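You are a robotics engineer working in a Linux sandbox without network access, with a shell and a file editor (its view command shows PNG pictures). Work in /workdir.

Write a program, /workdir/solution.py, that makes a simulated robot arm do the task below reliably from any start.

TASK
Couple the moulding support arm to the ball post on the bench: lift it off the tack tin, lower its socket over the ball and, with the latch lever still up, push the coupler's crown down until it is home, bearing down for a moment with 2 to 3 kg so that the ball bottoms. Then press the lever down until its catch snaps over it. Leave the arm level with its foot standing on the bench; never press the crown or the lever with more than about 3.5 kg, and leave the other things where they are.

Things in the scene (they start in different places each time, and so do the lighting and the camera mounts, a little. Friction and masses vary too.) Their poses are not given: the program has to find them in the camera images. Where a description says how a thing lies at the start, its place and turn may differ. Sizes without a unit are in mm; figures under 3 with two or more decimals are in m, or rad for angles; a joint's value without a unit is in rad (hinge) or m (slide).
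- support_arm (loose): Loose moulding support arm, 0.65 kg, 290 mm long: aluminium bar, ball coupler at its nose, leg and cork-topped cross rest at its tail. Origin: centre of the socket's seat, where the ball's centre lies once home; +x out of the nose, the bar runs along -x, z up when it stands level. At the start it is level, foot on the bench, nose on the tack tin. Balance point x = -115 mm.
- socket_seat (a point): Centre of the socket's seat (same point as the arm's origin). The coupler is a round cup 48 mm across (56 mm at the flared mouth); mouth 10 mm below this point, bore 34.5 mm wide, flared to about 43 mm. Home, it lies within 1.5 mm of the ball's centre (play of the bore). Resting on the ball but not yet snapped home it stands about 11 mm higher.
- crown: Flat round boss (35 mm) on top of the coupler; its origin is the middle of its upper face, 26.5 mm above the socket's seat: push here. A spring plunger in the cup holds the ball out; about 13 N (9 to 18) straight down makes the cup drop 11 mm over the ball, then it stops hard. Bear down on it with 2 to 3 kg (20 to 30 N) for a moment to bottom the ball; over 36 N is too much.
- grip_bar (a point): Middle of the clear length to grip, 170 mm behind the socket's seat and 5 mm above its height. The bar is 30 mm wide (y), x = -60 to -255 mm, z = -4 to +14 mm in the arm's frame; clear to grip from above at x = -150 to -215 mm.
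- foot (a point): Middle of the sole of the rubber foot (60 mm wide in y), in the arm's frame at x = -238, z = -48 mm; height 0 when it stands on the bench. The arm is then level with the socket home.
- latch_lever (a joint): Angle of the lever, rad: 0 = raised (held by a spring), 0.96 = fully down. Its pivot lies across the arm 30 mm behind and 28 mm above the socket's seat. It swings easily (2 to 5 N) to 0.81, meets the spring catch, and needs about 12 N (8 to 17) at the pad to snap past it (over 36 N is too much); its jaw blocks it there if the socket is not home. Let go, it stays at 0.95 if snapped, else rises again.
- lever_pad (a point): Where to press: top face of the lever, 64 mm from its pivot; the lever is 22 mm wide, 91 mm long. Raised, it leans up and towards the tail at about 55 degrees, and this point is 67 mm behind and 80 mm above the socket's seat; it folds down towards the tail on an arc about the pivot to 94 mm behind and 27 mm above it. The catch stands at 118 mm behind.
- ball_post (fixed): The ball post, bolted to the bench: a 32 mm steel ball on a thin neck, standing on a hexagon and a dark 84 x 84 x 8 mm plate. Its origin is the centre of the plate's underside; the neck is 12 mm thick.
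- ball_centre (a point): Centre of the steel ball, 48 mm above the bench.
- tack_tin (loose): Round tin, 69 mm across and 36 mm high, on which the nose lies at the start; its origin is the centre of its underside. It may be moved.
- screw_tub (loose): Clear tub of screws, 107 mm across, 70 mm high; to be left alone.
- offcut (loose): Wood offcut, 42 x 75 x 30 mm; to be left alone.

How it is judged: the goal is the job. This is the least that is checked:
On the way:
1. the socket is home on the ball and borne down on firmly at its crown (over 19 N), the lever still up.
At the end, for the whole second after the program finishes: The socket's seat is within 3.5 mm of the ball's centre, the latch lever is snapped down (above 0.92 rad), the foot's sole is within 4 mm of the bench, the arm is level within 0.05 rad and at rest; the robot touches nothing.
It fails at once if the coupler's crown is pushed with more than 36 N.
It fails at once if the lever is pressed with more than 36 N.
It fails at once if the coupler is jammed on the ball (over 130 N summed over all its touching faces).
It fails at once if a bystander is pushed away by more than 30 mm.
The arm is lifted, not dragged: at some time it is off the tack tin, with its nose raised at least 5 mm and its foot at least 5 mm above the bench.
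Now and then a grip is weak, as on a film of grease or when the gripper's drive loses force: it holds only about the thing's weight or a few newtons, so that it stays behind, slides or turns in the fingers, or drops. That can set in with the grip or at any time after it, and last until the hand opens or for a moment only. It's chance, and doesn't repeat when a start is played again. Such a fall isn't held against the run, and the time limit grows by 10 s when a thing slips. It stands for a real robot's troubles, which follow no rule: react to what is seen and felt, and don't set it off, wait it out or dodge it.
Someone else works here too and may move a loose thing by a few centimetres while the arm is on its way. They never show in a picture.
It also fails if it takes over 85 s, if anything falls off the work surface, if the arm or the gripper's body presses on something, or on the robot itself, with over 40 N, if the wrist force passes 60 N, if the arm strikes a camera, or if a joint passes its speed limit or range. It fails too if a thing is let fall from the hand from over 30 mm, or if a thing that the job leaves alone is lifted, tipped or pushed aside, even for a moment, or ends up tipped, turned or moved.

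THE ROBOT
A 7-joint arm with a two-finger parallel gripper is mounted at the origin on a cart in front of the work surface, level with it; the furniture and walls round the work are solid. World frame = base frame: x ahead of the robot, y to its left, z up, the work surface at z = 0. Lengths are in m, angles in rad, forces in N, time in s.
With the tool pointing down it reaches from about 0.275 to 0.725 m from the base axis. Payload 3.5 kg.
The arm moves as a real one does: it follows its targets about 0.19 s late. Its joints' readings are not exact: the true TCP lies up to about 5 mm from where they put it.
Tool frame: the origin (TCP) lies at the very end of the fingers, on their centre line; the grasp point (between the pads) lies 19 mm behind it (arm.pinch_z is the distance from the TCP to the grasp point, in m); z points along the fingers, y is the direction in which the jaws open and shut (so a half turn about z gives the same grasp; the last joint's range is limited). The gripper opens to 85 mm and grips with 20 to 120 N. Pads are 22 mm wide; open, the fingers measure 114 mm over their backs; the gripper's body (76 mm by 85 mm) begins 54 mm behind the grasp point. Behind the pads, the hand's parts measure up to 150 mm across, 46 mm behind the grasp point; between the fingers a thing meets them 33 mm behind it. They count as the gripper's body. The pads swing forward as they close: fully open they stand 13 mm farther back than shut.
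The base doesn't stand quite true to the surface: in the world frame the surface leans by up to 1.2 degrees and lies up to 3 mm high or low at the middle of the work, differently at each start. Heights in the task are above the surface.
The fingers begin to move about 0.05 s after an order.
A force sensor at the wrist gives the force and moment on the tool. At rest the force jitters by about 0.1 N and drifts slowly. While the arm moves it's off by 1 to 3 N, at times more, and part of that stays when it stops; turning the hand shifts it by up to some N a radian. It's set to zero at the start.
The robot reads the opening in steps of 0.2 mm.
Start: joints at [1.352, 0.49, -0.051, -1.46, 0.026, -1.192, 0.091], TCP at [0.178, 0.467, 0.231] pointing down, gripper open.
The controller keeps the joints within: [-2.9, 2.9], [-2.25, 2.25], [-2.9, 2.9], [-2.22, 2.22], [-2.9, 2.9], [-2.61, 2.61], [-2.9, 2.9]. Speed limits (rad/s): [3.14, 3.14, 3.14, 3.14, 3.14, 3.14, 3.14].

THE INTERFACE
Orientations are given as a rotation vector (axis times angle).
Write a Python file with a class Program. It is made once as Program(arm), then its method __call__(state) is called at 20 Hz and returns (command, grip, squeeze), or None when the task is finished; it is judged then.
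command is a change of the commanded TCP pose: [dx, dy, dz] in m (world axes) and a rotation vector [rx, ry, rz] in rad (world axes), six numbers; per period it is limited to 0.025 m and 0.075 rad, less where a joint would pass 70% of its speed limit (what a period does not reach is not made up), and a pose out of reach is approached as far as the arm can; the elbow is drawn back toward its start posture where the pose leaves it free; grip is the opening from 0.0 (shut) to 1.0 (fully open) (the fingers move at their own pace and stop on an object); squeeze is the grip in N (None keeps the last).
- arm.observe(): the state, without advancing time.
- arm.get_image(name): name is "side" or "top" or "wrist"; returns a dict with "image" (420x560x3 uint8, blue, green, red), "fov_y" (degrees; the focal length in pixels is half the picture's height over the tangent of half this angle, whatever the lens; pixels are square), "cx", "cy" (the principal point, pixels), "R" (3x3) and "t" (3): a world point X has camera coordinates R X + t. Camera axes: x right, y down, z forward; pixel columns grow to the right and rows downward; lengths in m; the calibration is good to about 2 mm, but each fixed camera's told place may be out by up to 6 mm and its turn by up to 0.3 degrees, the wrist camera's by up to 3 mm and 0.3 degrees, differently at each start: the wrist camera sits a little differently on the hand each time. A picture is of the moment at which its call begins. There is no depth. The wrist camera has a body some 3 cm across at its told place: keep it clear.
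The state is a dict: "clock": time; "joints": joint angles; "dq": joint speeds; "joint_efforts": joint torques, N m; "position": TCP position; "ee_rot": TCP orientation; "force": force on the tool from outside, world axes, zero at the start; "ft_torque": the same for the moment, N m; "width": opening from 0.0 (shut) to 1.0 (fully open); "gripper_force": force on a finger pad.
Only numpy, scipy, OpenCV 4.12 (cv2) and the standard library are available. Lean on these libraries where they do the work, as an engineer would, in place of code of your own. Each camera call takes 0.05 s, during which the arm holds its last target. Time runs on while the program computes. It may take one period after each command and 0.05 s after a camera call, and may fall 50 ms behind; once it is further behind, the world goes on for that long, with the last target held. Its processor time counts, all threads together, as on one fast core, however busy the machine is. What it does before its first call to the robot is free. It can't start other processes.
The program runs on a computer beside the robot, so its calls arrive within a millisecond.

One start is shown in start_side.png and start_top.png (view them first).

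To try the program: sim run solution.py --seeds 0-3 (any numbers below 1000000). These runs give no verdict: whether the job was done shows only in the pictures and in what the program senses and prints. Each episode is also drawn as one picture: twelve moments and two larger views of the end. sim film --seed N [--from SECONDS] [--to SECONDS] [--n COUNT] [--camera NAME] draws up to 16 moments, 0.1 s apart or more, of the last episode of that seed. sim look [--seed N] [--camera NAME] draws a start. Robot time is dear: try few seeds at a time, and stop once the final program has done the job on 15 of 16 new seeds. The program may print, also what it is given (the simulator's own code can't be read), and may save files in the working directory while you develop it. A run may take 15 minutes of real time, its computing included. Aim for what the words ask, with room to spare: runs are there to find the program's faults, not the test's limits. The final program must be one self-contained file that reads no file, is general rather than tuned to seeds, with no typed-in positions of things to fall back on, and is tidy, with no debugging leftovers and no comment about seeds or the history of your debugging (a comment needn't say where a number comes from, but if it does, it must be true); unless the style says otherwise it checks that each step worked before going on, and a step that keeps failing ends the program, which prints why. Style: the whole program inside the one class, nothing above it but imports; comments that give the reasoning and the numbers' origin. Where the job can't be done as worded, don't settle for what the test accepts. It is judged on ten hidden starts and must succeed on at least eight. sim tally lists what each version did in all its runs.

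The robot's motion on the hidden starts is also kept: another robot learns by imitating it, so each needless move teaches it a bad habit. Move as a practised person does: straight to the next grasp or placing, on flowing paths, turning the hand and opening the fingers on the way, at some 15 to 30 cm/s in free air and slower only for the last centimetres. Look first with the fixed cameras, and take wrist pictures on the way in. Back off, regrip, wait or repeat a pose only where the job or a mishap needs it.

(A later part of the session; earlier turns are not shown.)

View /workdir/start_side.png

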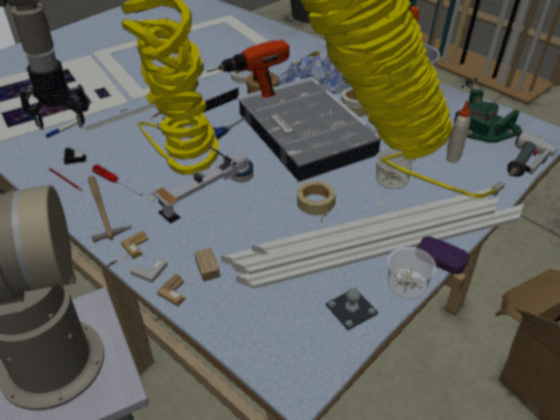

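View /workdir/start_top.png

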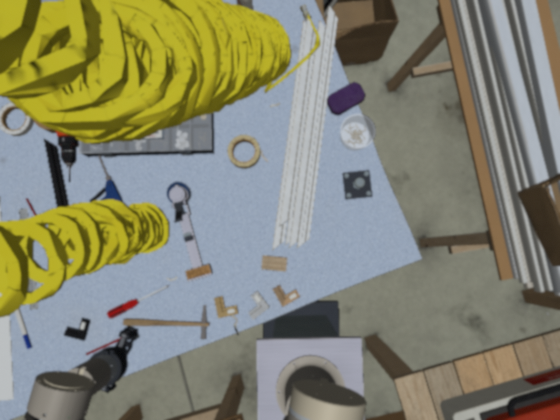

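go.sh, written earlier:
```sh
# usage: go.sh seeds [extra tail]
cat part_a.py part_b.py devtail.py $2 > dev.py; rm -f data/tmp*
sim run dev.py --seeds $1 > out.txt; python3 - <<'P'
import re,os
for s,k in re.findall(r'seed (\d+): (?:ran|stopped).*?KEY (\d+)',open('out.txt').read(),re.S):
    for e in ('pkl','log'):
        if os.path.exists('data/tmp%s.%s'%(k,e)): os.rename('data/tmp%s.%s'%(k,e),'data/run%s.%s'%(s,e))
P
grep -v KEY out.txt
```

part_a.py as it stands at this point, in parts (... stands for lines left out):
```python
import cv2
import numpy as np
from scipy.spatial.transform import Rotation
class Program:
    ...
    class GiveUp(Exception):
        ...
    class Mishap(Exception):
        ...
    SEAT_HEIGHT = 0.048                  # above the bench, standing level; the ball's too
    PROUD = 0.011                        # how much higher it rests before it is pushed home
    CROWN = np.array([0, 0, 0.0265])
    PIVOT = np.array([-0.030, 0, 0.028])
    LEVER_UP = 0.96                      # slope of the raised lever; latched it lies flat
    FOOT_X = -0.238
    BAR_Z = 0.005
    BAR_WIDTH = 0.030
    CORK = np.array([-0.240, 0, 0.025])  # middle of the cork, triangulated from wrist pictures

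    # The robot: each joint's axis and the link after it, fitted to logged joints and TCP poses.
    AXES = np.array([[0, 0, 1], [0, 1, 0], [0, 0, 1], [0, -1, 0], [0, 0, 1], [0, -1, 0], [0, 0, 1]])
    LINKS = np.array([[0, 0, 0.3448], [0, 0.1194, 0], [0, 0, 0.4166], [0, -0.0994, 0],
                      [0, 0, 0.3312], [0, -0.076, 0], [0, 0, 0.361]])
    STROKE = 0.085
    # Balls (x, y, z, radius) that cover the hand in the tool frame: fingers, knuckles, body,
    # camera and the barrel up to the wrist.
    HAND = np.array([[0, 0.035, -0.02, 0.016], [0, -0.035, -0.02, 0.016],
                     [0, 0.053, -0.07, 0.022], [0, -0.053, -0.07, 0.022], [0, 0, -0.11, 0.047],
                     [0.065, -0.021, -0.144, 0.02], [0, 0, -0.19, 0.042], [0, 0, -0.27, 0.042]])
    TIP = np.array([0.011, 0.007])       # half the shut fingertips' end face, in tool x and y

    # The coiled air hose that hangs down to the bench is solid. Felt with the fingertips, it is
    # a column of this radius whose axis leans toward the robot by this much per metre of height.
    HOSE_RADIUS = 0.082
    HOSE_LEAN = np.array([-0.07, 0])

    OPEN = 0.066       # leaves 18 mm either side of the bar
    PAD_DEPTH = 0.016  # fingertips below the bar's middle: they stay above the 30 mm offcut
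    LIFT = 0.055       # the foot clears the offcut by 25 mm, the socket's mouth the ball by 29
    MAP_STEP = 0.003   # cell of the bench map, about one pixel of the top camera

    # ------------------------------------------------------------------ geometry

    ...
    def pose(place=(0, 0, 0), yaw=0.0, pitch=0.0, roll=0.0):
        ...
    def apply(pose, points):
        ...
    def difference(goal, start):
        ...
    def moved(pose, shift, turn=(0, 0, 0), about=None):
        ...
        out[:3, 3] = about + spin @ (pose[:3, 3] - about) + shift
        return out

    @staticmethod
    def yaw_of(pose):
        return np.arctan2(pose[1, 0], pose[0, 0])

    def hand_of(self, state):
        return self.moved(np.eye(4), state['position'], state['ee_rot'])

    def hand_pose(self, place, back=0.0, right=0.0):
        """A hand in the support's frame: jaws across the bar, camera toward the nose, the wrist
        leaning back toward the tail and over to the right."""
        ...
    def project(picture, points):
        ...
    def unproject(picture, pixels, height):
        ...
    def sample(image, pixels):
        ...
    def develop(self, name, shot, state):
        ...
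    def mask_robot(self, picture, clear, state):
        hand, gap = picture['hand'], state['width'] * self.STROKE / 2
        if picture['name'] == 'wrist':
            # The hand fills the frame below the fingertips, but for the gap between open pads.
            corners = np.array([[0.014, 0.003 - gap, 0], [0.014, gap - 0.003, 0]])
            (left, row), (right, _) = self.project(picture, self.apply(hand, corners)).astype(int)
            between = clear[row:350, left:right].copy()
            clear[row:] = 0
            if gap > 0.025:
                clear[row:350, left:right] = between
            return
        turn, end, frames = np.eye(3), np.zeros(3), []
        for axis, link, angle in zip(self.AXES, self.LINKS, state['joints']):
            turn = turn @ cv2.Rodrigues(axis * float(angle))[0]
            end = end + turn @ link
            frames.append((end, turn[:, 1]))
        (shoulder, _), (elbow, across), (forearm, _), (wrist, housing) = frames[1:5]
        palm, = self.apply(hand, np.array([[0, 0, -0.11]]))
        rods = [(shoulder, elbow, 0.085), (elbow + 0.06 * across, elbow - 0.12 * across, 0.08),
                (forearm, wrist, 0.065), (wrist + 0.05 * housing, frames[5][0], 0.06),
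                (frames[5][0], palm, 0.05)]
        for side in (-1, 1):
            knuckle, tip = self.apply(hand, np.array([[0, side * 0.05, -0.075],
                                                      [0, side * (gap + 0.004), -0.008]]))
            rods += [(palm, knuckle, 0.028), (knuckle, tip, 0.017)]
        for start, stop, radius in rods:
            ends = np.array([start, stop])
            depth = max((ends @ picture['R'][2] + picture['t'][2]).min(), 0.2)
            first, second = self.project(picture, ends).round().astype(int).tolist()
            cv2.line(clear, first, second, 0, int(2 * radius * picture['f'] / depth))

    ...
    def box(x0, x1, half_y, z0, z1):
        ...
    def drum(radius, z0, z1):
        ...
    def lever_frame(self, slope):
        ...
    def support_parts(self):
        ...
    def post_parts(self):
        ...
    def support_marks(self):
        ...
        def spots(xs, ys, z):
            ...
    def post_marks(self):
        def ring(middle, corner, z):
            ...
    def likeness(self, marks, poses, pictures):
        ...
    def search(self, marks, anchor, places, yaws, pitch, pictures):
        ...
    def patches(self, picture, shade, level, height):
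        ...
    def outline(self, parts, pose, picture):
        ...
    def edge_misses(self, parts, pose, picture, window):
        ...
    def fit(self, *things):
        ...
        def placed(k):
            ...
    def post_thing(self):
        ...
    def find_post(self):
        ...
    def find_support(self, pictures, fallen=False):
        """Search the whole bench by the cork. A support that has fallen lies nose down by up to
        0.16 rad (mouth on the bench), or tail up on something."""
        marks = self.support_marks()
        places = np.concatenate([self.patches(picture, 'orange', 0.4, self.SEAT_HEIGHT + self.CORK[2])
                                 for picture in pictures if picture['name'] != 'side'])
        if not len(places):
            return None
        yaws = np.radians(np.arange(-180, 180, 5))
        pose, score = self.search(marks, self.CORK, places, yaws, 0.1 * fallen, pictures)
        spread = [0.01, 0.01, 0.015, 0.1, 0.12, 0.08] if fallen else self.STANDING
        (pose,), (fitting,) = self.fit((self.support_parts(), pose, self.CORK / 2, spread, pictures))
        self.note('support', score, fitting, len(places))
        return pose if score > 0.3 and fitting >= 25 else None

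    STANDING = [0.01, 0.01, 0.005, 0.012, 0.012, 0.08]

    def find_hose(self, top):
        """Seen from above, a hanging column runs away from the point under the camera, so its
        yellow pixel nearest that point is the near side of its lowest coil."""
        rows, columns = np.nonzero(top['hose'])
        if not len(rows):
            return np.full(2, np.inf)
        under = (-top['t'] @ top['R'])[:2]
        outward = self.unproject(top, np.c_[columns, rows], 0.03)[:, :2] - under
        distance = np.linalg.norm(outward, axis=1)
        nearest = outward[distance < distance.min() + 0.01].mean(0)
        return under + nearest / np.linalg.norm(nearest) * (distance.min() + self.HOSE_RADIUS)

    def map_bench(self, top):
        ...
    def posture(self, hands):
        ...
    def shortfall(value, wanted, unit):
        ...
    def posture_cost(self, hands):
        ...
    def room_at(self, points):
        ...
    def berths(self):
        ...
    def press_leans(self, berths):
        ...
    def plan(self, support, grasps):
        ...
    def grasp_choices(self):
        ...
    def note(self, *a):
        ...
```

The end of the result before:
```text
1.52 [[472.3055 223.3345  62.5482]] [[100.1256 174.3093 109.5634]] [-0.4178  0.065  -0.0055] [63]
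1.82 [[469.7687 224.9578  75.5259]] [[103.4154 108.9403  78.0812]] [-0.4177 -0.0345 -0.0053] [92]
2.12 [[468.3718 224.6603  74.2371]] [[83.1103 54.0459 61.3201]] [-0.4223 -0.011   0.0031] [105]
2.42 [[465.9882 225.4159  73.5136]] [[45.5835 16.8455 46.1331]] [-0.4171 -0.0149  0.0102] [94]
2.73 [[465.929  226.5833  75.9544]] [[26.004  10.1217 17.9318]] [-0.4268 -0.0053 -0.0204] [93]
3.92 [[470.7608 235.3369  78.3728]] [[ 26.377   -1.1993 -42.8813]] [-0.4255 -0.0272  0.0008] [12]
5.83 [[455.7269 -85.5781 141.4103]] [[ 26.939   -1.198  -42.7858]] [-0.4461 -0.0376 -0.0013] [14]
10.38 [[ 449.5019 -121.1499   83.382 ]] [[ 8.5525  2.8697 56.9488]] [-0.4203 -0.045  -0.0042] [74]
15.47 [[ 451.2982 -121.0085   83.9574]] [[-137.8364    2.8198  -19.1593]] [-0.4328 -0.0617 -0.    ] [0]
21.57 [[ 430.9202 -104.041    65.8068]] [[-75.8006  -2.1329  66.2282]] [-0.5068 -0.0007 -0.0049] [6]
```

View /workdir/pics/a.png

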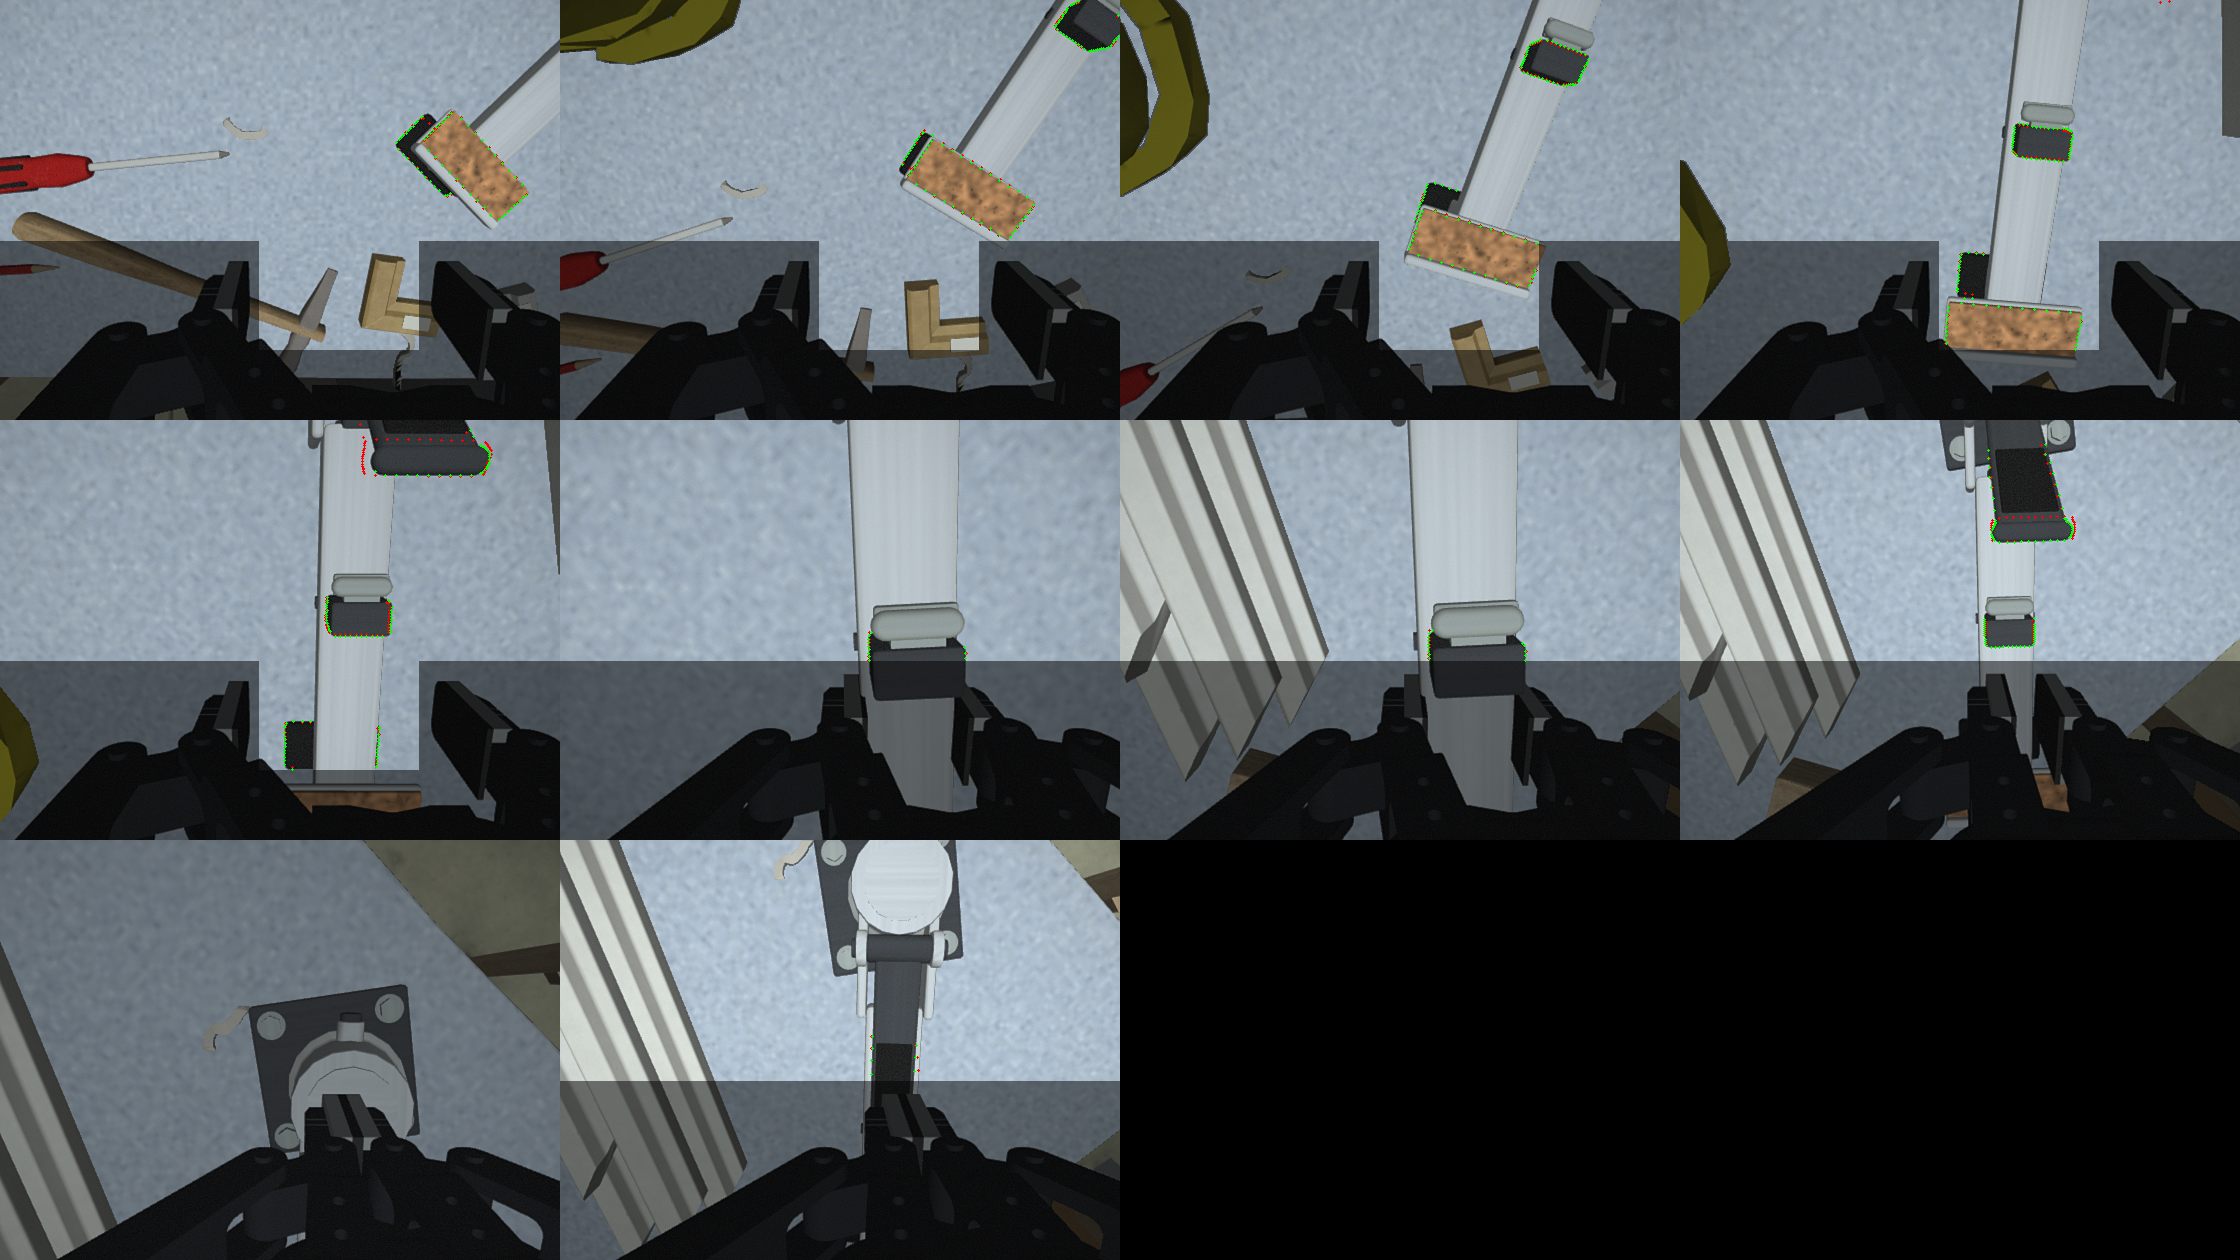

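```bash
cd /workdir; cat > part_b.py <<'E'

    # ------------------------------------------------------------------ moving

    def __init__(self, arm):
        self.arm = arm
        self.job = self.run()
        # Commands are changes of the controller's target, so that target is tracked here. It
        # begins at the start posture, not at the first reading, which may sag a few mm below.
        end, turn = self.chain(self.START)[-1]
        self.sent = self.pose(end)
        self.sent[:3, :3] = turn * [-1, -1, 1]
        self.target = self.sent
        self.velocity, self.stepped = np.zeros(6), 0.0
        self.forces = []
        self.opening = self.OPEN
        self.bare = 0

    def __call__(self, state):
        self.state, self.hand = state, self.hand_of(state)
        self.forces.append(np.r_[state['force'], state['ft_torque']])
        try:
            next(self.job)
        except StopIteration:
            return None
        except self.GiveUp as reason:
            print('Stopped:', reason)
            return None
        # Stay inside the controller's limits per period; the rest is sent in the next one.
        step = self.difference(self.target, self.sent)
        step /= max(1, np.linalg.norm(step[:3]) / 0.0245, np.linalg.norm(step[3:]) / 0.06)
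        self.sent = self.moved(self.sent, step[:3], step[3:])
        return step, self.opening / self.STROKE, self.SQUEEZE

    def look(self, name):
        state = self.arm.observe()
        return self.develop(name, self.arm.get_image(name), state)

    def wrench(self, periods=2):
        """Force and moment at the wrist, averaged over the last periods."""
        return np.mean(self.forces[-periods:], axis=0)

    def steer(self, goal, speed, onward=0.0):
        """One period toward a goal, with bounded acceleration; returns the way left. The
        velocity carries over from goal to goal, which rounds the corners. A turn counts 0.25 m
        per rad, so that turning and moving end together."""
        now = self.arm.observe()['clock']
        period, self.stepped = np.clip(now - self.stepped, 0.05, 0.1), now  # a picture costs one
        scale = np.repeat([1, 0.25], 3)
        way = self.difference(goal, self.target) * scale
        left = np.linalg.norm(way)
        if left < np.clip(np.linalg.norm(self.velocity) * period, 0.001, 0.004):
            self.target, self.velocity = goal, way / period
            return 0.0
        wanted = way / left * min(speed, np.sqrt(2 * 0.55 * left + onward ** 2), left / period)
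        change = wanted - self.velocity
        self.velocity = self.velocity + change / max(1, np.linalg.norm(change) / (0.9 * period))
        step = self.velocity * period / scale
        self.target = self.moved(self.target, step[:3], step[3:])
        return np.linalg.norm(way - self.velocity * period)

    def travel(self, goal, speed, within=0.0, onward=0.0, watch=None):
        """Move to a goal (a pose, or a function giving its latest value). To flow into the next
        move, stop steering `within` of it, at the speed `onward`."""
        while True:
            if watch:
                watch()
            left = self.steer(goal() if callable(goal) else goal, speed, onward)
            yield
            if left <= within:
                return

    def cross(self, goal, within, onward, watch=None):
        """A long move, bowed outward as far as needed not to fold the elbow to its limit."""
        way = self.difference(goal(), self.target)
        middle = self.moved(self.target, way[:3] / 2, way[3:] / 2)
        outward = np.r_[middle[:2, 3], 0] / np.hypot(*middle[:2, 3])
        vias = self.pose(np.arange(0, 0.13, 0.01)[:, None] * outward) @ middle
        via = vias[self.posture_cost(vias).argmin()]
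        length = np.linalg.norm(way[:3])
        if length > 0.12:
            yield from self.travel(via, self.SPEED, length / 5, self.SPEED, watch)
        yield from self.travel(goal, self.SPEED, within, onward, watch)

    def creep(self, velocity, spin=(0, 0, 0), about=None):
        """One period at a velocity that a force law has chosen."""
        self.target = self.moved(self.target, 0.05 * velocity, 0.05 * np.asarray(spin), about)
        self.velocity, self.stepped = np.r_[velocity, 0, 0, 0], self.state['clock']

    def halt(self):
        """Call back the part of the target's lead that the arm has not yet followed."""
        self.target = self.moved(self.target, -0.1 * self.velocity[:3])
        self.velocity = np.zeros(6)

    def pause(self, seconds):
        self.velocity = np.zeros(6)
        for _ in range(round(seconds / 0.05)):
            yield

    def guard(self, limit, what):
        """A watch that calls a mishap if the force changes by more than the limit."""
        before = self.wrench()[:3]

        def watch():
            if np.linalg.norm(self.state['force'] - before) > limit:
                raise self.Mishap(what)
        return watch

    def width(self):
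        return self.state['width'] * self.STROKE

    # ------------------------------------------------------------------ taking hold

    def track(self):
        """On the way in, check the support's place in a wrist picture every 0.3 s: the fixed
        cameras may be 10 mm out, and someone may have moved it."""
        goal = self.support @ self.grasp
        to_go = np.linalg.norm((goal - self.hand)[:3, 3])
        if self.state['clock'] < self.looked + 0.3 or not 0.035 < to_go < 0.18:
            return
        self.looked = self.state['clock']
        picture, marks = self.look('wrist'), self.support_marks()
        shifts = np.mgrid[-14:15, -14:15, 0:1].reshape(3, -1, 1).T.reshape(-1, 1, 3) * 0.0045
        poses = self.pose(shifts + self.MIDDLE, np.radians(np.arange(-20, 21, 5)))
        poses = self.support @ poses.reshape(-1, 4, 4) @ self.pose(-self.MIDDLE)
        scores = self.likeness(marks, poses, [picture])
        start, views = self.support, self.views[-1:] + [picture]
        if scores.max() > scores[len(scores) // 2] + 0.25:
            start, views = poses[scores.argmax()], [picture]
        (pose,), (fitting,) = self.fit((self.support_parts(), start, self.MIDDLE, self.spread, views))
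        # Both the cork and the catch have to show, or the bar's direction is guesswork.
        cork, catch = (self.likeness([marks[k]], pose[None], [picture])[0] for k in (0, 2))
        shift = np.linalg.norm(self.apply(pose - self.support, self.MIDDLE[None])[0, :2])
        self.note('track', to_go, cork, catch, fitting, (self.apply(pose - self.support, self.MIDDLE[None])[0] * 1000), self.yaw_of(pose))
        self.in_sight = catch > 0.2 and fitting >= 40 and (cork > 0.2 or self.in_sight and shift < 0.005)
        if self.in_sight:
            self.support, self.views = pose, views
            if shift > 0.015:
                self.grasp = self.plan(pose, self.grasp_choices())

    def take_hold(self):
        self.grasp = self.plan(self.support, self.grasp_choices())
        self.views, self.looked, self.in_sight = [], -1.0, False
        self.opening = self.OPEN
        bump = self.guard(22, 'the hand ran into something on its way to the bar')

        def goal(height=0.0):
            return self.support @ self.grasp @ self.pose([0, 0, -height])

        def watch():
            bump()
            self.track()

        def funnel():
            """Down along the fingers, but no lower than the hand's alignment allows."""
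            aside = np.hypot(*(np.linalg.inv(goal()) @ self.target)[:2, 3])
            return goal(np.clip(6 * (aside - 0.004), 0, 0.08))

        yield from self.cross(lambda: goal(0.08), 0.03, 0.1, watch)
        for _ in range(16):
            if self.in_sight:
                break
            watch()
            self.steer(goal(0.1), 0.1)
            yield
        else:
            raise self.Mishap('the support is not where it was seen')
        self.note('descend')
        while np.linalg.norm(self.difference(goal(), self.target)) > 1e-4:
            yield from self.travel(funnel, 0.13, watch=watch)
            if not self.in_sight:
                raise self.Mishap('the support was lost from sight under the hand')
        yield from self.pause(0.1)
        self.empty = self.wrench()

        # While the fingers close, see whether the berth is still clear.
        self.opening = 0.0
        yield
        self.map_bench(self.look('top'))
        self.plan(self.support, self.grasp[None])
        for _ in range(25):
            yield
            if self.state['gripper_force'] > 0.8 * self.SQUEEZE or self.width() < 0.02:
                break
        self.note('closed', self.width() * 1000, (np.linalg.inv(goal()) @ self.hand)[:3, 3] * 1000, self.wrench(1) - self.empty)
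        if abs(self.width() - self.BAR_WIDTH) > 0.005:
            raise self.Mishap('the fingers did not close on the bar')
        # The pads centre the bar and square it; along and across them it is where it was seen.
        grasp = self.grasp.copy()
        grasp[[0, 2], 3] = (np.linalg.inv(self.support) @ self.hand)[[0, 2], 3]
        self.held = np.linalg.inv(grasp)
        picture = self.look('wrist')
        column, row = self.project(picture, self.apply(self.hand @ self.held, self.CATCH[None]))[0]
        self.catch_at = int(np.clip(row - 35, 20, 330)), int(np.clip(column - 30, 20, 480))
        self.catch_patch, self.looked = self.catch_view(picture, 0), self.state['clock']

    def catch_view(self, picture, margin):
        row, column = self.catch_at
        return picture['dark'][row - margin:row + 70 + margin, column - margin:column + 60 + margin]

    def check_grip(self):
        """The catch stands just before the fingers, so any slip moves it in the wrist picture:
        10 pixels are about 3 mm of sliding or 4 degrees of turning."""
        self.looked = self.state['clock']
        picture = self.look('wrist')
        match = cv2.matchTemplate(self.catch_view(picture, 10), self.catch_patch, cv2.TM_CCOEFF_NORMED)
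        _, best, _, place = cv2.minMaxLoc(match)
        self.note('grip', best, np.array(place) - 10, self.wrench() - self.empty)
        if best < 0.8 or abs(place[1] - 10) == 10:
            raise self.Mishap('the support slipped in the fingers')
        return picture

    # ------------------------------------------------------------------ onto the ball

    def over_ball(self, height):
        """The hand that holds the seat at a height above the ball's centre. The nose is raised
        by half of what it will rest at, so the socket lands first, while the foot is free."""
        pitch = 0.5 * self.PROUD / self.FOOT_X
        seat = self.pose(self.post[:3, 3] + [0, 0, height], self.berth_yaw, pitch)
        return seat @ np.linalg.inv(self.held)

    def carry(self):
        start = self.hand[2, 3]

        def watch():
            load = self.wrench(3) - self.empty
            aloft = self.hand[2, 3] > start + 0.025
            if self.width() < self.BAR_WIDTH - 0.008:
                raise self.Mishap('the support fell from the fingers')
            if aloft and np.linalg.norm(load[:3]) > 22:
                raise self.Mishap('the support ran into something')
            # It weighs 6.4 N: with half of that gone, look at once.
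            waited = self.state['clock'] - self.looked
            if aloft and waited > (0.12 if load[2] > -3.2 else 0.45):
                self.check_grip()

        # A fallen support lies nose down, and is levelled on the way up.
        seat = self.target @ self.held
        level = self.pose(seat[:3, 3], self.yaw_of(seat)) @ np.linalg.inv(self.held)
        level[:3, 3] = self.target[:3, 3] + [0, 0, max(self.LIFT, self.LIFT + self.SEAT_HEIGHT - 0.008 - seat[2, 3])]
        yield from self.travel(level, 0.17, 0.016, 0.12, watch)
        self.note('carry')
        yield from self.cross(lambda: self.over_ball(self.LIFT), 0.035, 0.03, watch)

    def sight(self):
        """While the hand slows down over the post, find the held support and the post in the same
        cameras. That takes the cameras' and the joints' errors out of the aim."""
        pictures = []
        for name in ('side', 'top', 'wrist'):
            picture = self.check_grip() if name == 'wrist' else self.look(name)
            hand = picture['hand']  # the hand still moves, so put each camera in its frame
            pictures.append(dict(picture, R=picture['R'] @ hand[:3, :3],
                                 t=picture['R'] @ hand[:3, 3] + picture['t']))
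            self.steer(self.over_ball(self.LIFT), 0.2)
            yield
        spread = [0.003, 0.001, 0.004, 0.01, 0.03, 0.012]
        (held, post), fitting = self.fit(
            (self.support_parts(), self.held, self.MIDDLE, spread, pictures), self.post_thing())
        self.note('sight', fitting, self.difference(held, self.held) * 1000, (post - self.post)[:3, 3] * 1000)
        self.held, self.post = held, post

    def lower(self):
        """Lower each end until it carries its share of the weight, about 3 N, and let the ball
        push the flared mouth sideways. Returns whether the ball is in the socket."""
        yield from self.travel(self.over_ball(0.03), 0.07, 0.002, 0.02)
        self.note('lower')
        for _ in range(3):
            self.creep(np.array([0, 0, -0.015]))
            yield
        free, resting = self.wrench(3), 0
        for _ in range(70):
            seat = self.hand @ self.held
            height = seat[2, 3] - self.post[2, 3]
            force, moment = (self.wrench() - free).reshape(2, 3)
            sensor = self.hand[:3, 3] - self.SENSOR * self.hand[:3, 2]
            moment = moment + np.cross(sensor - seat[:3, 3], force)
            on_foot = moment @ seat[:3, 1] / -self.FOOT_X
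            on_ball = force[2] - on_foot
            self.dbg('ins', height * 1000, on_ball, on_foot, force[:2], seat[2, 0])
            resting += on_ball > 2 and on_foot > 2
            if resting or height < -0.004:
                break
            nose, tail = (0.016 * np.clip(1 - load / 4, -0.7, 1) for load in (on_ball, on_foot))
            if seat[2, 0] > 0.09:  # the rim is on the ball: don't tip the arm further
                tail = min(tail, nose)
            push = np.linalg.norm(force[:2])
            aside = force[:2] / max(push, 1e-6) * np.clip(0.004 * (push - 0.5), 0, 0.008)
            self.creep(np.r_[aside, -nose], seat[:3, 1] * (tail - nose) / self.FOOT_X,
                       (self.target @ self.held)[:3, 3])
            yield
        self.note('landed', resting, (seat - self.post)[:3, 3] * 1000, seat[2, 0])
        # With the rim on top of the ball the seat would stand up to 26 mm high.
        return resting and 0.0 < height < 0.02

    def place(self):
        for _ in range(3):
            yield from self.sight()
            if (yield from self.lower()):
                break
            self.check_grip()
            yield from self.travel(self.moved(self.target, [0, 0, 0.035]), 0.1)
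        else:
            raise self.Mishap('the socket did not find the ball')
        self.support = self.hand @ self.held
        yield from self.let_go()

    def let_go(self):
        self.velocity, self.opening = np.zeros(6), 0.052
        for _ in range(20):
            yield
            if self.width() > 0.04:
                break
        # Out along the fingers, until they are above the catch and the cross rest.
        yield from self.travel(self.target @ self.pose([0, 0, -0.085]), self.SPEED, 0.04, self.SPEED)

    def on_ball(self):
        offset = (self.support - self.post)[:3, 3]
        return np.hypot(*offset[:2]) < 0.009 and -0.008 < offset[2] < 0.022

    # ------------------------------------------------------------------ crown and lever

    def fingertip(self, point, by_edge=False):
        """The shut hand that touches a point of the support with the lowest part of its tip, or
        with the tip's tailward edge, as it meets the sloping lever."""
        back, right = self.lean
        lowest = self.TIP * [-max(by_edge, min(back / 0.1, 1)), min(right / 0.1, 1)]
        return self.support @ self.hand_pose(point, back, right) @ self.pose(-np.r_[lowest, 0])

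    def press(self, free, force, floor, enough):
        """Press straight down until enough(push, height), but not below the floor.

        The arm is about 8 N/mm stiff and 0.19 s late, so meeting a hard stop at 12 mm/s adds up
        to 18 N. Hence the speed falls as the push nears its aim, and a rising push brakes."""
        last = 0.0
        for _ in range(120):
            felt = self.state['force'] - free[:3]
            push, height = felt[2], self.hand[2, 3]
            self.dbg('press', height * 1000, felt)
            if enough(push, height):
                return True
            if height < floor:
                break
            down = np.clip(0.0006 * (force - push) - 0.0008 * (push - last), -0.015, 0.012)
            # Give way to side loads, which would tip the support or bind the ball in its bore.
            aside = np.clip(0.0004 * (self.wrench()[:2] - free[:2]), -0.003, 0.003) * (push > 6)
            self.creep(np.r_[aside, -down])
            last = push
            yield
        return False

    def push_home(self):
        # Over the raised lever, whose end stands 103 mm above the seat, shutting the fingers.
        self.lean = self.press_leans(self.support[None])[0][0]
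        self.opening = 0.0
        bump = self.guard(15, 'the hand ran into something on its way to the crown')
        yield from self.travel(self.fingertip([-0.115, 0, 0.135]), self.SPEED, 0.02, 0.2, bump)
        pictures = [self.look('wrist')]
        self.steer(self.fingertip([-0.02, 0, 0.13]), 0.2, 0.2)
        yield
        pictures.append(self.look('side'))
        spread = [0.004, 0.004, 0.004, 0.01, 0.02, 0.02]
        before = self.support
        (self.support, self.post), (fitting, _) = self.fit(
            (self.support_parts(), self.support, self.MIDDLE, spread, pictures), self.post_thing())
        self.note('resting', fitting, (self.support - before)[:3, 3] * 1000, (self.support - self.post)[:3, 3] * 1000)
        if fitting < 30 or not self.on_ball():
            raise self.Mishap('the socket is not resting on the ball')
        yield from self.travel(self.fingertip([-0.02, 0, 0.13]), 0.2, 0.035, 0.2, bump)
        yield from self.travel(self.fingertip(self.CROWN + [0, 0, 0.04]), 0.2, 0.02, 0.1, bump)
        yield from self.travel(self.fingertip(self.CROWN + [0, 0, 0.008]), 0.1, 0.001, 0.015, bump)
        self.note('crown')

        # 24.5 N is the middle of 2 to 3 kg. It counts as bottomed once the cup has stood still
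        # under that push for 0.4 s.
        crown = self.fingertip(self.CROWN)[2, 3]
        home = crown - (self.support - self.post)[2, 3]
        touched, firm = [], []

        def bottomed(push, height):
            if push > 4:
                touched.append(height)
            firm[:] = firm + [height] if push > 21.5 else []
            return len(firm) >= 8 and firm[-8] - height < 0.001

        pressed = yield from self.press(self.wrench(3), 24.5, home - 0.012, bottomed)
        height = self.hand[2, 3]
        self.note('home', pressed, (height - home) * 1000, (touched[0] - height) * 1000, (touched[0] - crown) * 1000)
        if not pressed or (touched[0] - height < 0.007 and height > home + 0.006):
            raise self.Mishap('the socket did not go home')
        # The touch gives the support's height better than any picture.
        yaw = self.yaw_of(self.support)
        self.support = self.pose(self.support[:3, 3], yaw)
        self.support[2, 3] += height - self.fingertip(self.CROWN)[2, 3]
        self.velocity = np.zeros(6)

    def latch(self):
        """Follow the lever's arc, 68 mm from its pivot: on the pad, and clear of the catch."""
        def pad(slope):
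            point, = self.apply(self.lever_frame(np.radians(slope)), np.array([[-0.068, 0, 0]]))
            return self.fingertip(point, by_edge=True)

        yield from self.travel(self.fingertip(self.CROWN + [0, 0, 0.04]), 0.15, 0.018, 0.15)
        yield from self.travel(pad(72), 0.15, 0.01, 0.08)
        free, bump = self.wrench(3), self.guard(16, 'the lever does not swing freely')
        for slope in (55, 42, 30, 20):
            yield from self.travel(pad(slope), 0.08, 0.008, 0.06, bump)
        # It meets the catch at 8.6 degrees, 10 mm above flat.
        yield from self.travel(pad(13), 0.05, 0.001, 0.012, bump)
        self.note('lever')
        flat = pad(0)[2, 3]
        # 22 N overcomes the stiffest catch; past it, a light push on the stop will do.
        snapped = yield from self.press(free, 22, flat - 0.008,
                                        lambda push, height: height < flat + 0.003 and push > 11)
        self.note('latched', snapped, (self.hand[2, 3] - flat) * 1000)
        self.velocity = np.zeros(6)
        yield from self.travel(self.moved(self.target, [0, 0, 0.095]), 0.2)
        yield from self.pause(0.15)

        pictures = [self.look('wrist'), self.look('side')]
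        spots = np.array([[x, y, -0.002] for x in (-0.085, -0.07, -0.055) for y in (-0.005, 0.005)])
        down, up = (self.likeness([(self.apply(self.lever_frame(slope), spots), 'dark', 1)],
                                  self.support[None], pictures)[0] for slope in (0, self.LEVER_UP))
        self.note('lever seen', down, up)
        if not snapped or up > down:
            raise self.Mishap('the lever did not stay down')

    # ------------------------------------------------------------------ mishaps

    def set_down(self):
        """Put a slipped support down gently, with its foot and the fingers over bare bench."""
        seat = self.hand @ self.held
        under = np.array([[x, y, 0] for x in (-0.25, -0.22, -0.16) for y in (-0.035, 0.035)])
        shifts = np.mgrid[-12:13, -12:13, 0:1].reshape(3, -1).T * 0.01
        goals = self.pose(shifts) @ self.target
        room = self.room_at(self.apply(seat, under) + shifts[:, None]).min(1)
        cost = (self.shortfall(room, 0.015, 0.005) + (np.linalg.norm(shifts, axis=1) / 0.03) ** 2
                + self.posture_cost(goals))
        goal, before = goals[cost.argmin()], self.wrench()
        self.note('set down', shifts[cost.argmin()])
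        while self.steer(goal, 0.1) > 0 and np.linalg.norm((self.wrench() - before)[:2]) < 12:
            yield
        # Nose down on the bench the fingertips are 25 mm above it. Turning the bar back between
        # tight pads takes some force, so only a hard stop ends the way down earlier.
        for _ in range(80):
            if self.hand[2, 3] < 0.027 or self.state['force'][2] - self.empty[2] > 14:
                break
            self.creep(np.array([0, 0, -0.05 if self.target[2, 3] > 0.055 else -0.025]))
            yield
        self.halt()

    def recover(self):
        """Stop, put down what is still held, rise, and find the support afresh."""
        self.halt()
        yield from self.pause(0.3)
        if self.opening == 0 and self.width() > 0.02:
            yield from self.set_down()
            yield from self.let_go()
        elif self.opening == 0 and self.width() > 0.003:
            yield from self.let_go()
        above = self.target @ self.pose([0, 0, -max(0.17 - self.target[2, 3], 0.01) / -self.target[2, 2]])
        yield from self.travel(above, 0.2, 0.04, 0.15)
        self.opening = self.OPEN
        # If the robot hides it from here, draw back toward the base, out of the top view.
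        bearing = np.clip(np.arctan2(above[1, 3], above[0, 3]), -0.6, 0.6)
        aside = self.pose([0, 0, 0.25], bearing) @ self.hand_pose([0.33, 0, 0])
        for stand in (above, aside):
            yield from self.travel(stand, 0.2)
            yield from self.pause(0.3)
            # An order out of reach is not carried out, so check the tracked target too.
            if np.linalg.norm((self.hand - self.target)[:3, 3]) > 0.005:
                self.target = self.sent = self.hand
            pictures = [self.look(name) for name in ('top', 'side', 'wrist')]
            if self.find_support(pictures, fallen=True):
                return
        raise self.GiveUp('the support is not to be seen standing upright')

    # ------------------------------------------------------------------ the job

    def run(self):
        self.first_pictures = [self.look('top'), self.look('side')]
        self.find_post()
        if not self.find_support(self.first_pictures):
            raise self.GiveUp('the support is not to be seen')
        self.hose = self.find_hose(self.first_pictures[0])
        self.map_bench(self.first_pictures[0])
        for tries_left in range(4, -1, -1):
            try:
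                if not self.on_ball():
                    yield from self.take_hold()
                    yield from self.carry()
                    yield from self.place()
                yield from self.push_home()
                yield from self.latch()
                print('Done: the socket is home and the lever is latched.')
                return
            except self.Mishap as mishap:
                print('Mishap:', mishap)
                yield from self.recover()
                if not tries_left:
                    raise self.GiveUp(f'five tries failed; in the last, {mishap}')

    def dbg(self, *a):
        pass
E
python3 - <<'E'
s=open('part_a.py').read()
def rep(a,b):
    global s
    assert s.count(a)==1,a
    s=s.replace(a,b)
rep("""    CORK = np.array([-0.240, 0, 0.025])  # middle of the cork, triangulated from wrist pictures
""","""    MIDDLE = np.array([-0.162, 0, 0.005])  # where it is best gripped: near the balance point
    # Middles of the cork's top and of the catch's front edge, measured in wrist pictures.
    CORK = np.array([-0.240, 0, 0.025])
    CATCH = np.array([-0.129, 0, 0.035])
""")
rep("    STROKE = 0.085\n","""    START = [1.352, 0.49, -0.051, -1.46, 0.026, -1.192, 0.091]
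    STROKE = 0.085
    SENSOR = 0.19  # from the TCP back to the force sensor: moment over side force in trial runs
""")
rep("    OPEN = 0.066 ","    SPEED = 0.25       # in free air; the double step after a picture is then just allowed\n    SQUEEZE = 110.0    # the pads have to hold the nose's moment, about 0.3 N m\n    OPEN = 0.066 ")
rep("""        turn, end, frames = np.eye(3), np.zeros(3), []
        for axis, link, angle in zip(self.AXES, self.LINKS, state['joints']):
            turn = turn @ cv2.Rodrigues(axis * float(angle))[0]
            end = end + turn @ link
            frames.append((end, turn[:, 1]))
""","""        frames = [(end, turn[:, 1]) for end, turn in self.chain(state['joints'])]
""")
rep("    def hand_of(self","""    def chain(self, joints):
        \"\"\"The far end and the orientation of each of the robot's links.\"\"\"
        turn, end, frames = np.eye(3), np.zeros(3), []
        for axis, link, angle in zip(self.AXES, self.LINKS, joints):
            turn = turn @ Rotation.from_rotvec(axis * angle).as_matrix()
            end = end + turn @ link
            frames.append((end, turn))
        return frames

    def hand_of(self""")
rep("""            between = clear[row:350, left:right].copy()
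            clear[row:] = 0
            if gap > 0.025:
                clear[row:350, left:right] = between
""","""            clear[row:, :left] = clear[row:, right:] = 0
            clear[350 if gap > 0.025 else 290 if gap > 0.01 else row:] = 0
""")
i=s.index("        if not len(places):\n            return None");j=s.index("    def find_hose")
s=s[:i]+'''        if not len(places):
            return False
        yaws = np.radians(np.arange(-180, 180, 5))
        pose, score = self.search(marks, self.CORK, places, yaws, 0.13 if fallen else 0.0, pictures)
        self.spread = [0.01, 0.01, 0.012, 0.06, 0.1, 0.08] if fallen else [0.01, 0.01, 0.005, 0.01, 0.01, 0.08]
        (self.support, self.post), (fitting, _) = self.fit(
            (self.support_parts(), pose, self.MIDDLE, self.spread, pictures), self.post_thing())
        self.note('support', score, fitting, self.support[:3, 3], Rotation.from_matrix(self.support[:3, :3]).as_euler('ZYX'))
        return score > 0.4 and fitting >= 45

'''+s[j:]
open('part_a.py','w').write(s)
E
cat > tail_cal.py <<'E'

_B2=Program
class Program(_B2):
    def dbg(s,*a): s.note(*a)
    def latch(s):
        yield from s.travel(s.fingertip([0,0,.14]),.2)
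        s.note('CAL',s.support)
        for p,b,r,y in (([-.03,0,.14],0,0,0),([-.1,0,.14],0,0,0),([-.1,0,.22],0,0,0),([-.1,.07,.14],0,0,0),([-.1,-.07,.14],0,0,0),([-.15,0,.14],0,0,0),([-.16,0,.07],0,0,0),([-.17,-.0,.13],0,0,0),([-.15,-.04,.13],0,0,.8),([-.15,.04,.13],0,0,-.8),([-.06,0,.15],.3,0,0),([-.1,0,.14],0,0,0)):
            yield from s.travel(s.support@s.pose(p,y)@s.hand_pose([0,0,0],b,r),.2);yield from s.pause(.5);s.look('wrist')
        yield from s.travel(s.fingertip([-.02,0,.14]),.2)
        yield from _B2.latch(s)
E
bash go.sh 39 tail_cal.py
```

```text
seed 39: ran (45.45 s, 0.3 s of it while the program computed)
  peaks (forces smoothed over 0.04 s; joint_speed as a share of its limit): {'wrist_N': 37.28, 'joint_speed': 0.29}
  printed:
    0.10 post 0.421 76
    0.18 support 1.476 103 [0.586 0.159 0.041] [-0.408 -0.014  0.007]
    0.18 plan 0.000
    1.88 track 0.180 0.545 0.367 58 [ 2.875 -0.993  2.242] -0.318
    2.18 track 0.134 0.458 0.367 113 [-1.934  3.057  0.395] -0.327
    2.28 descend
    2.48 track 0.092 0.550 0.367 112 [-1.686 -0.005  0.301] -0.338
    2.78 track 0.062 0.000 0.550 83 [-4.695 -7.64   2.073] -0.396
    Mishap: the support was lost from sight under the hand
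    4.69 support 1.174 154 [0.581 0.156 0.025] [-0.399  0.061  0.025]
    4.69 plan 0.008
    4.74 track 0.145 0.544 0.550 134 [-0.27  -0.754  3.072] -0.396
    4.84 track 0.143 0.545 0.550 273 [ 0.038 -0.009  0.148] -0.396
    4.94 descend
    5.14 track 0.114 0.275 0.550 246 [-0.021  0.404  0.36 ] -0.396
    5.44 track 0.070 0.000 0.550 218 [-0.779  0.173  1.105] -0.398
    5.99 plan 0.001
    6.24 closed 28.440 [ 0.001 -1.134 -1.316] [ 0.429  2.364  7.403  0.533 -0.042 -0.013]
    6.59 carry
    6.74 grip 0.999 [ 0 -1] [-0.421  0.402 -5.268  0.162  0.191  0.01 ]
    7.19 grip 0.999 [ 0 -1] [ 0.339  0.144 -5.25   0.208  0.352  0.01 ]
    7.64 grip 0.999 [ 0 -1] [-0.78  -1.005 -5.511  0.163  0.323  0.009]
    8.29 grip 0.999 [ 0 -1] [ 0.534 -0.893 -6.61   0.058  0.226 -0.015]
    8.34 sight [77 76] [-0.421  1.639 -3.043  2.075 11.326  9.037] [-2.036  2.016 -0.462]
    8.74 lower
    8.89 ins 33.480 0.014 -0.034 [-0.134  0.049] 0.024
    8.94 ins 31.655 0.935 -0.291 [-0.336  0.193] 0.023
    8.99 ins 31.004 1.804 0.227 [ 1.961 -0.569] 0.025
    9.04 ins 30.410 1.328 0.315 [ 3.66 -1.08] 0.027
    9.09 ins 29.393 1.710 -0.294 [ 2.38  -0.415] 0.026
    9.14 ins 28.650 3.046 -0.513 [ 1.556 -0.21 ] 0.027
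    9.19 ins 28.056 3.373 -0.326 [ 1.989 -0.555] 0.028
    9.24 ins 27.391 3.266 -0.127 [ 2.656 -0.734] 0.029
    9.29 ins 26.837 3.242 -0.179 [ 2.989 -0.769] 0.030
    9.34 ins 26.293 3.306 0.017 [ 3.276 -0.518] 0.032
    9.39 ins 25.790 3.410 0.053 [ 3.545 -0.217] 0.033
    9.44 ins 25.327 3.201 -0.085 [ 3.552 -0.467] 0.035
    9.49 ins 24.891 3.030 -0.215 [ 3.276 -1.115] 0.037
    9.54 ins 24.490 2.937 -0.187 [ 2.955 -1.54 ] 0.039
    9.59 ins 24.159 2.869 -0.140 [ 2.316 -1.36 ] 0.041
    9.64 ins 23.867 3.068 -0.114 [ 1.325 -0.816] 0.043
    9.69 ins 23.510 3.172 0.402 [ 0.267 -0.422] 0.045
    9.74 ins 23.119 3.374 0.941 [-1.212 -0.108] 0.047
    9.79 ins 22.741 3.630 1.235 [-2.749  0.536] 0.049
    9.84 ins 22.436 3.764 1.458 [-4.038  1.32 ] 0.051
    9.89 ins 22.236 3.955 1.651 [-5.233  1.849] 0.053
    9.94 ins 22.141 4.076 1.856 [-5.749  2.174] 0.055
    9.99 ins 22.030 4.273 1.872 [-5.618  2.086] 0.058
    10.04 ins 21.883 4.513 1.901 [-5.095  1.691] 0.060
    10.09 ins 21.780 4.580 1.841 [-4.338  1.282] 0.062
    10.14 ins 21.681 4.635 1.597 [-3.683  0.923] 0.065
    10.19 ins 21.590 4.774 1.293 [-3.046  0.499] 0.067
    10.24 ins 21.782 4.657 1.090 [-2.021  0.002] 0.070
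    10.29 ins 22.310 4.141 0.937 [-0.89  -0.424] 0.073
    10.34 ins 22.863 3.355 0.834 [ 0.443 -0.999] 0.077
    10.39 ins 23.368 2.669 0.725 [ 1.773 -1.673] 0.080
    10.44 ins 23.734 2.169 0.446 [ 2.858 -2.212] 0.083
    10.49 ins 23.896 1.962 0.401 [ 3.7   -2.421] 0.086
    10.54 ins 23.844 2.088 0.446 [ 3.972 -2.253] 0.088
    10.59 ins 23.731 2.154 0.332 [ 3.664 -1.806] 0.090
    10.64 ins 23.693 2.069 0.443 [ 2.835 -1.186] 0.091
    10.69 ins 23.626 1.837 0.787 [ 1.77  -0.571] 0.092
    10.74 ins 23.392 1.851 1.183 [0.392 0.288] 0.093
    10.79 ins 22.735 2.464 1.637 [-1.193  1.14 ] 0.093
    10.84 ins 21.944 3.386 1.934 [-2.772  1.794] 0.093
    10.89 ins 21.224 4.344 2.142 [-4.263  2.507] 0.093
    10.89 landed 1 [ 1.722 -0.957 21.224] 0.093
    10.94 grip 0.663 [  7 -10] [-4.168  2.652  0.69   0.252  0.473  0.02 ]
    Mishap: the support slipped in the fingers
    11.24 set down [0. 0. 0.]
    13.02 support 1.099 122 [ 0.666 -0.184  0.02 ] [-0.4    0.06   0.022]
    13.02 plan 0.008
    13.07 track 0.150 0.543 0.550 129 [ 1.194 -1.263  7.281] -0.399
    13.17 track 0.144 0.543 0.550 261 [-0.014 -0.019  0.068] -0.400
    13.27 descend
    13.47 track 0.114 0.461 0.550 255 [-0.334  0.045  0.084] -0.400
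    13.82 track 0.064 0.000 0.550 210 [-0.557  0.391  1.039] -0.401
    14.32 plan 0.001
    14.57 closed 28.440 [ 0.274 -0.75  -1.382] [-0.138  0.935  7.639 -0.112 -0.     0.234]
    14.87 carry
    15.17 grip 0.998 [ 0 -1] [-0.014  0.807 -4.827  0.147  0.324  0.005]
    15.22 sight [64 76] [ -0.799   1.256  -1.451   2.786 -10.824   5.346] [ 2.685  5.57  -0.277]
    15.67 lower
    15.82 ins 31.806 -0.090 -0.029 [0.084 0.126] 0.020
    15.87 ins 30.319 0.071 -0.068 [-0.12   0.273] 0.020
    15.92 ins 29.383 0.154 0.194 [-0.084  0.1  ] 0.021
    15.97 ins 28.656 0.145 0.649 [ 0.099 -0.155] 0.022
    16.02 ins 27.943 0.048 0.941 [ 0.391 -0.085] 0.023
    16.07 ins 27.163 -0.002 0.903 [0.466 0.003] 0.023
    16.12 ins 26.341 -0.024 0.812 [ 0.393 -0.096] 0.023
    16.17 ins 25.530 -0.210 0.773 [ 0.441 -0.264] 0.023
    16.22 ins 24.748 -0.159 0.749 [ 0.388 -0.302] 0.022
    16.27 ins 23.914 0.150 0.781 [ 0.142 -0.293] 0.022
    16.32 ins 22.956 0.235 0.859 [ 0.067 -0.332] 0.021
    16.37 ins 21.905 0.125 0.861 [ 0.256 -0.109] 0.020
    16.42 ins 20.880 0.058 0.714 [0.391 0.229] 0.019
    16.47 ins 19.935 0.008 0.751 [0.431 0.165] 0.018
    16.52 ins 19.036 -0.152 0.882 [ 0.608 -0.02 ] 0.017
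    16.57 ins 18.144 -0.126 0.803 [ 0.565 -0.06 ] 0.016
    16.62 ins 17.241 0.019 0.558 [0.26  0.039] 0.015
    16.67 ins 16.503 -0.141 0.651 [0.401 0.007] 0.015
    16.72 ins 15.939 -0.312 0.888 [ 0.655 -0.224] 0.015
    16.77 ins 15.341 -0.200 0.760 [ 0.603 -0.139] 0.015
    16.82 ins 14.618 -0.026 0.593 [ 0.417 -0.003] 0.014
    16.87 ins 13.824 0.242 0.517 [0.056 0.019] 0.014
    16.92 ins 13.020 0.382 0.585 [-0.135  0.045] 0.013
    16.97 ins 12.231 0.349 0.779 [-0.085  0.05 ] 0.012
    17.02 ins 11.483 0.645 0.761 [-0.303  0.028] 0.012
    17.07 ins 10.828 1.419 0.513 [-0.914 -0.004] 0.012
    17.12 ins 10.208 2.009 0.488 [-1.237 -0.108] 0.012
    17.17 ins 9.612 2.287 0.549 [-1.286 -0.255] 0.012
    17.22 ins 9.137 2.648 0.527 [-1.908 -0.449] 0.012
    17.27 ins 8.816 2.670 0.735 [-2.904 -0.808] 0.013
    17.32 ins 8.576 2.541 0.978 [-3.587 -1.227] 0.015
    17.37 ins 8.207 2.776 0.923 [-3.388 -1.598] 0.016
    17.42 ins 7.813 3.092 0.675 [-2.427 -2.183] 0.018
    17.47 ins 7.562 3.460 0.452 [-1.449 -2.899] 0.020
    17.52 ins 7.587 4.369 2.311 [-0.85  -2.346] 0.022
    17.52 landed 1 [ 0.363 -1.354  7.587] 0.022
    18.47 resting 107 [ 1.798 -3.637  1.887] [-0.672 -4.15   9.923]
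    19.57 crown
    19.57 press 99.312 [ 0.333  0.036 -0.194]
    19.62 press 94.446 [ 1.31   0.139 -0.427]
    19.67 press 90.262 [ 1.848 -0.349 -0.534]
    19.72 press 87.308 [ 0.658 -0.147 -0.649]
    19.77 press 85.593 [ 0.14  -0.424 -0.373]
    19.82 press 84.653 [ 0.279 -0.531 -0.076]
    19.87 press 84.023 [ 0.332 -0.193 -0.027]
    19.92 press 83.280 [ 0.336 -0.032 -0.138]
    19.97 press 82.287 [0.069 0.163 0.124]
    20.02 press 81.240 [-0.004  0.145  0.355]
    20.07 press 80.668 [-0.797  1.402  4.971]
    20.12 press 80.446 [-1.892  2.39  10.175]
    20.17 press 80.300 [-3.211  3.062 13.034]
    20.22 press 80.073 [-3.286  3.108 12.767]
    20.27 press 79.793 [-4.394  3.549 15.464]
    20.32 press 79.649 [-5.145  3.492 13.601]
    20.37 press 79.088 [-3.499  2.432 11.371]
    20.42 press 78.595 [-3.959  2.323 13.16 ]
    20.47 press 78.368 [-4.139  2.621 15.077]
    20.52 press 77.851 [-2.484  1.386  8.924]
    20.57 press 77.273 [-2.331  1.246 10.142]
    20.62 press 77.020 [-2.475  1.35  11.314]
    20.67 press 76.551 [-1.414  0.567 10.347]
    20.72 press 75.929 [-0.996  0.428  8.858]
    20.77 press 75.647 [-1.196  0.363  9.152]
    20.82 press 75.150 [-0.26  -0.678  5.892]
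    20.87 press 74.532 [ 0.212 -0.29   6.689]
    20.92 press 74.234 [ 0.108 -0.487  4.124]
    20.97 press 73.591 [ 1.527 -0.914  4.316]
    21.02 press 72.995 [ 1.334 -1.007  2.327]
    21.07 press 72.355 [ 2.288 -1.101  2.983]
    21.12 press 71.664 [ 2.945 -1.186  5.583]
    21.17 press 71.486 [ 1.54  -0.536  9.827]
    21.22 press 71.376 [ 0.229  0.449 16.023]
    21.27 press 71.328 [-1.092  1.191 17.815]
    21.32 press 71.284 [-2.048  1.637 20.275]
    21.37 press 71.256 [-2.918  2.041 22.387]
    21.42 press 71.235 [-3.424  2.477 23.574]
    21.47 press 71.215 [-3.902  2.772 24.959]
    21.52 press 71.198 [-4.117  2.969 26.415]
    21.57 press 71.176 [-4.246  3.046 27.798]
    21.62 press 71.158 [-4.224  3.162 29.091]
    21.67 press 71.140 [-4.261  3.34  30.428]
    21.72 press 71.122 [-4.18   3.453 31.619]
    21.72 home True 5.764 9.547 5.389
    22.52 CAL [[ 0.917  0.399  0.     0.668]
     [-0.399  0.917 -0.    -0.184]
     [-0.     0.     1.     0.045]
     [ 0.     0.     0.     1.   ]]
    41.17 lever
    41.17 press 97.757 [ 1.509 -0.565  2.763]
    41.22 press 95.372 [ 1.403 -0.495  2.32 ]
    41.27 press 92.877 [ 1.38  -0.295  2.584]
    41.32 press 90.822 [ 1.366 -0.493  3.061]
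    41.37 press 89.343 [ 1.242 -0.52   2.811]
    41.42 press 88.276 [ 0.958 -0.263  3.129]
    41.47 press 87.418 [ 0.282 -0.059  3.315]
    41.52 press 86.645 [-0.278  0.142  3.54 ]
    41.57 press 85.908 [-0.302  0.293  3.568]
    41.62 press 85.207 [-0.339  0.295  3.668]
    41.67 press 84.541 [-0.778  0.689  3.587]
    41.72 press 83.901 [-0.737  0.675  3.336]
    41.77 press 83.290 [-0.939  0.465  3.826]
    41.82 press 82.715 [-0.931  0.43   3.441]
    41.87 press 82.154 [-1.033  0.617  3.704]
    41.92 press 81.600 [-1.067  0.619  3.94 ]
    41.97 press 81.043 [-1.098  0.984  4.156]
    42.02 press 80.486 [-1.006  0.878  3.818]
    42.07 press 79.948 [-1.002  1.005  6.16 ]
    42.12 press 79.747 [-2.496  2.068  9.993]
    42.17 press 79.588 [-3.497  2.332 12.594]
    42.22 press 79.260 [-2.985  2.12  11.531]
    42.27 press 78.777 [-3.033  2.06  10.186]
    42.32 press 78.282 [-2.452  1.828  9.15 ]
    42.37 press 77.835 [-2.088  1.857  8.357]
    42.42 press 77.475 [-2.656  2.06   9.566]
    42.47 press 77.245 [-3.035  2.34  11.121]
    42.52 press 77.023 [-3.115  2.376 11.938]
    42.57 press 76.651 [-2.854  1.724  9.31 ]
    42.62 press 76.022 [-1.902  1.082  6.745]
    42.67 press 75.476 [-1.321  0.737  6.395]
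    42.72 press 75.118 [-1.261  0.429  6.558]
    42.77 press 74.735 [-1.236  0.392  6.577]
    42.82 press 74.319 [-1.197  0.474  6.649]
    42.87 press 73.844 [-0.985  0.25   4.752]
    42.92 press 73.169 [ 0.137 -0.352  1.219]
    42.97 press 72.275 [-0.245  0.066  3.22 ]
    43.02 press 72.019 [-1.126  0.674  4.998]
    43.07 press 71.703 [-1.491  0.756  5.872]
    43.12 press 71.425 [-2.568  1.599 10.659]
    43.17 press 71.306 [-3.649  1.961 12.925]
    43.17 latched True -1.316
    44.07 lever seen 0.433 0.160
    Done: the socket is home and the lever is latched.
seed 39 drawn, picture: /workdir/pics/film_59_39.png
1 run
```

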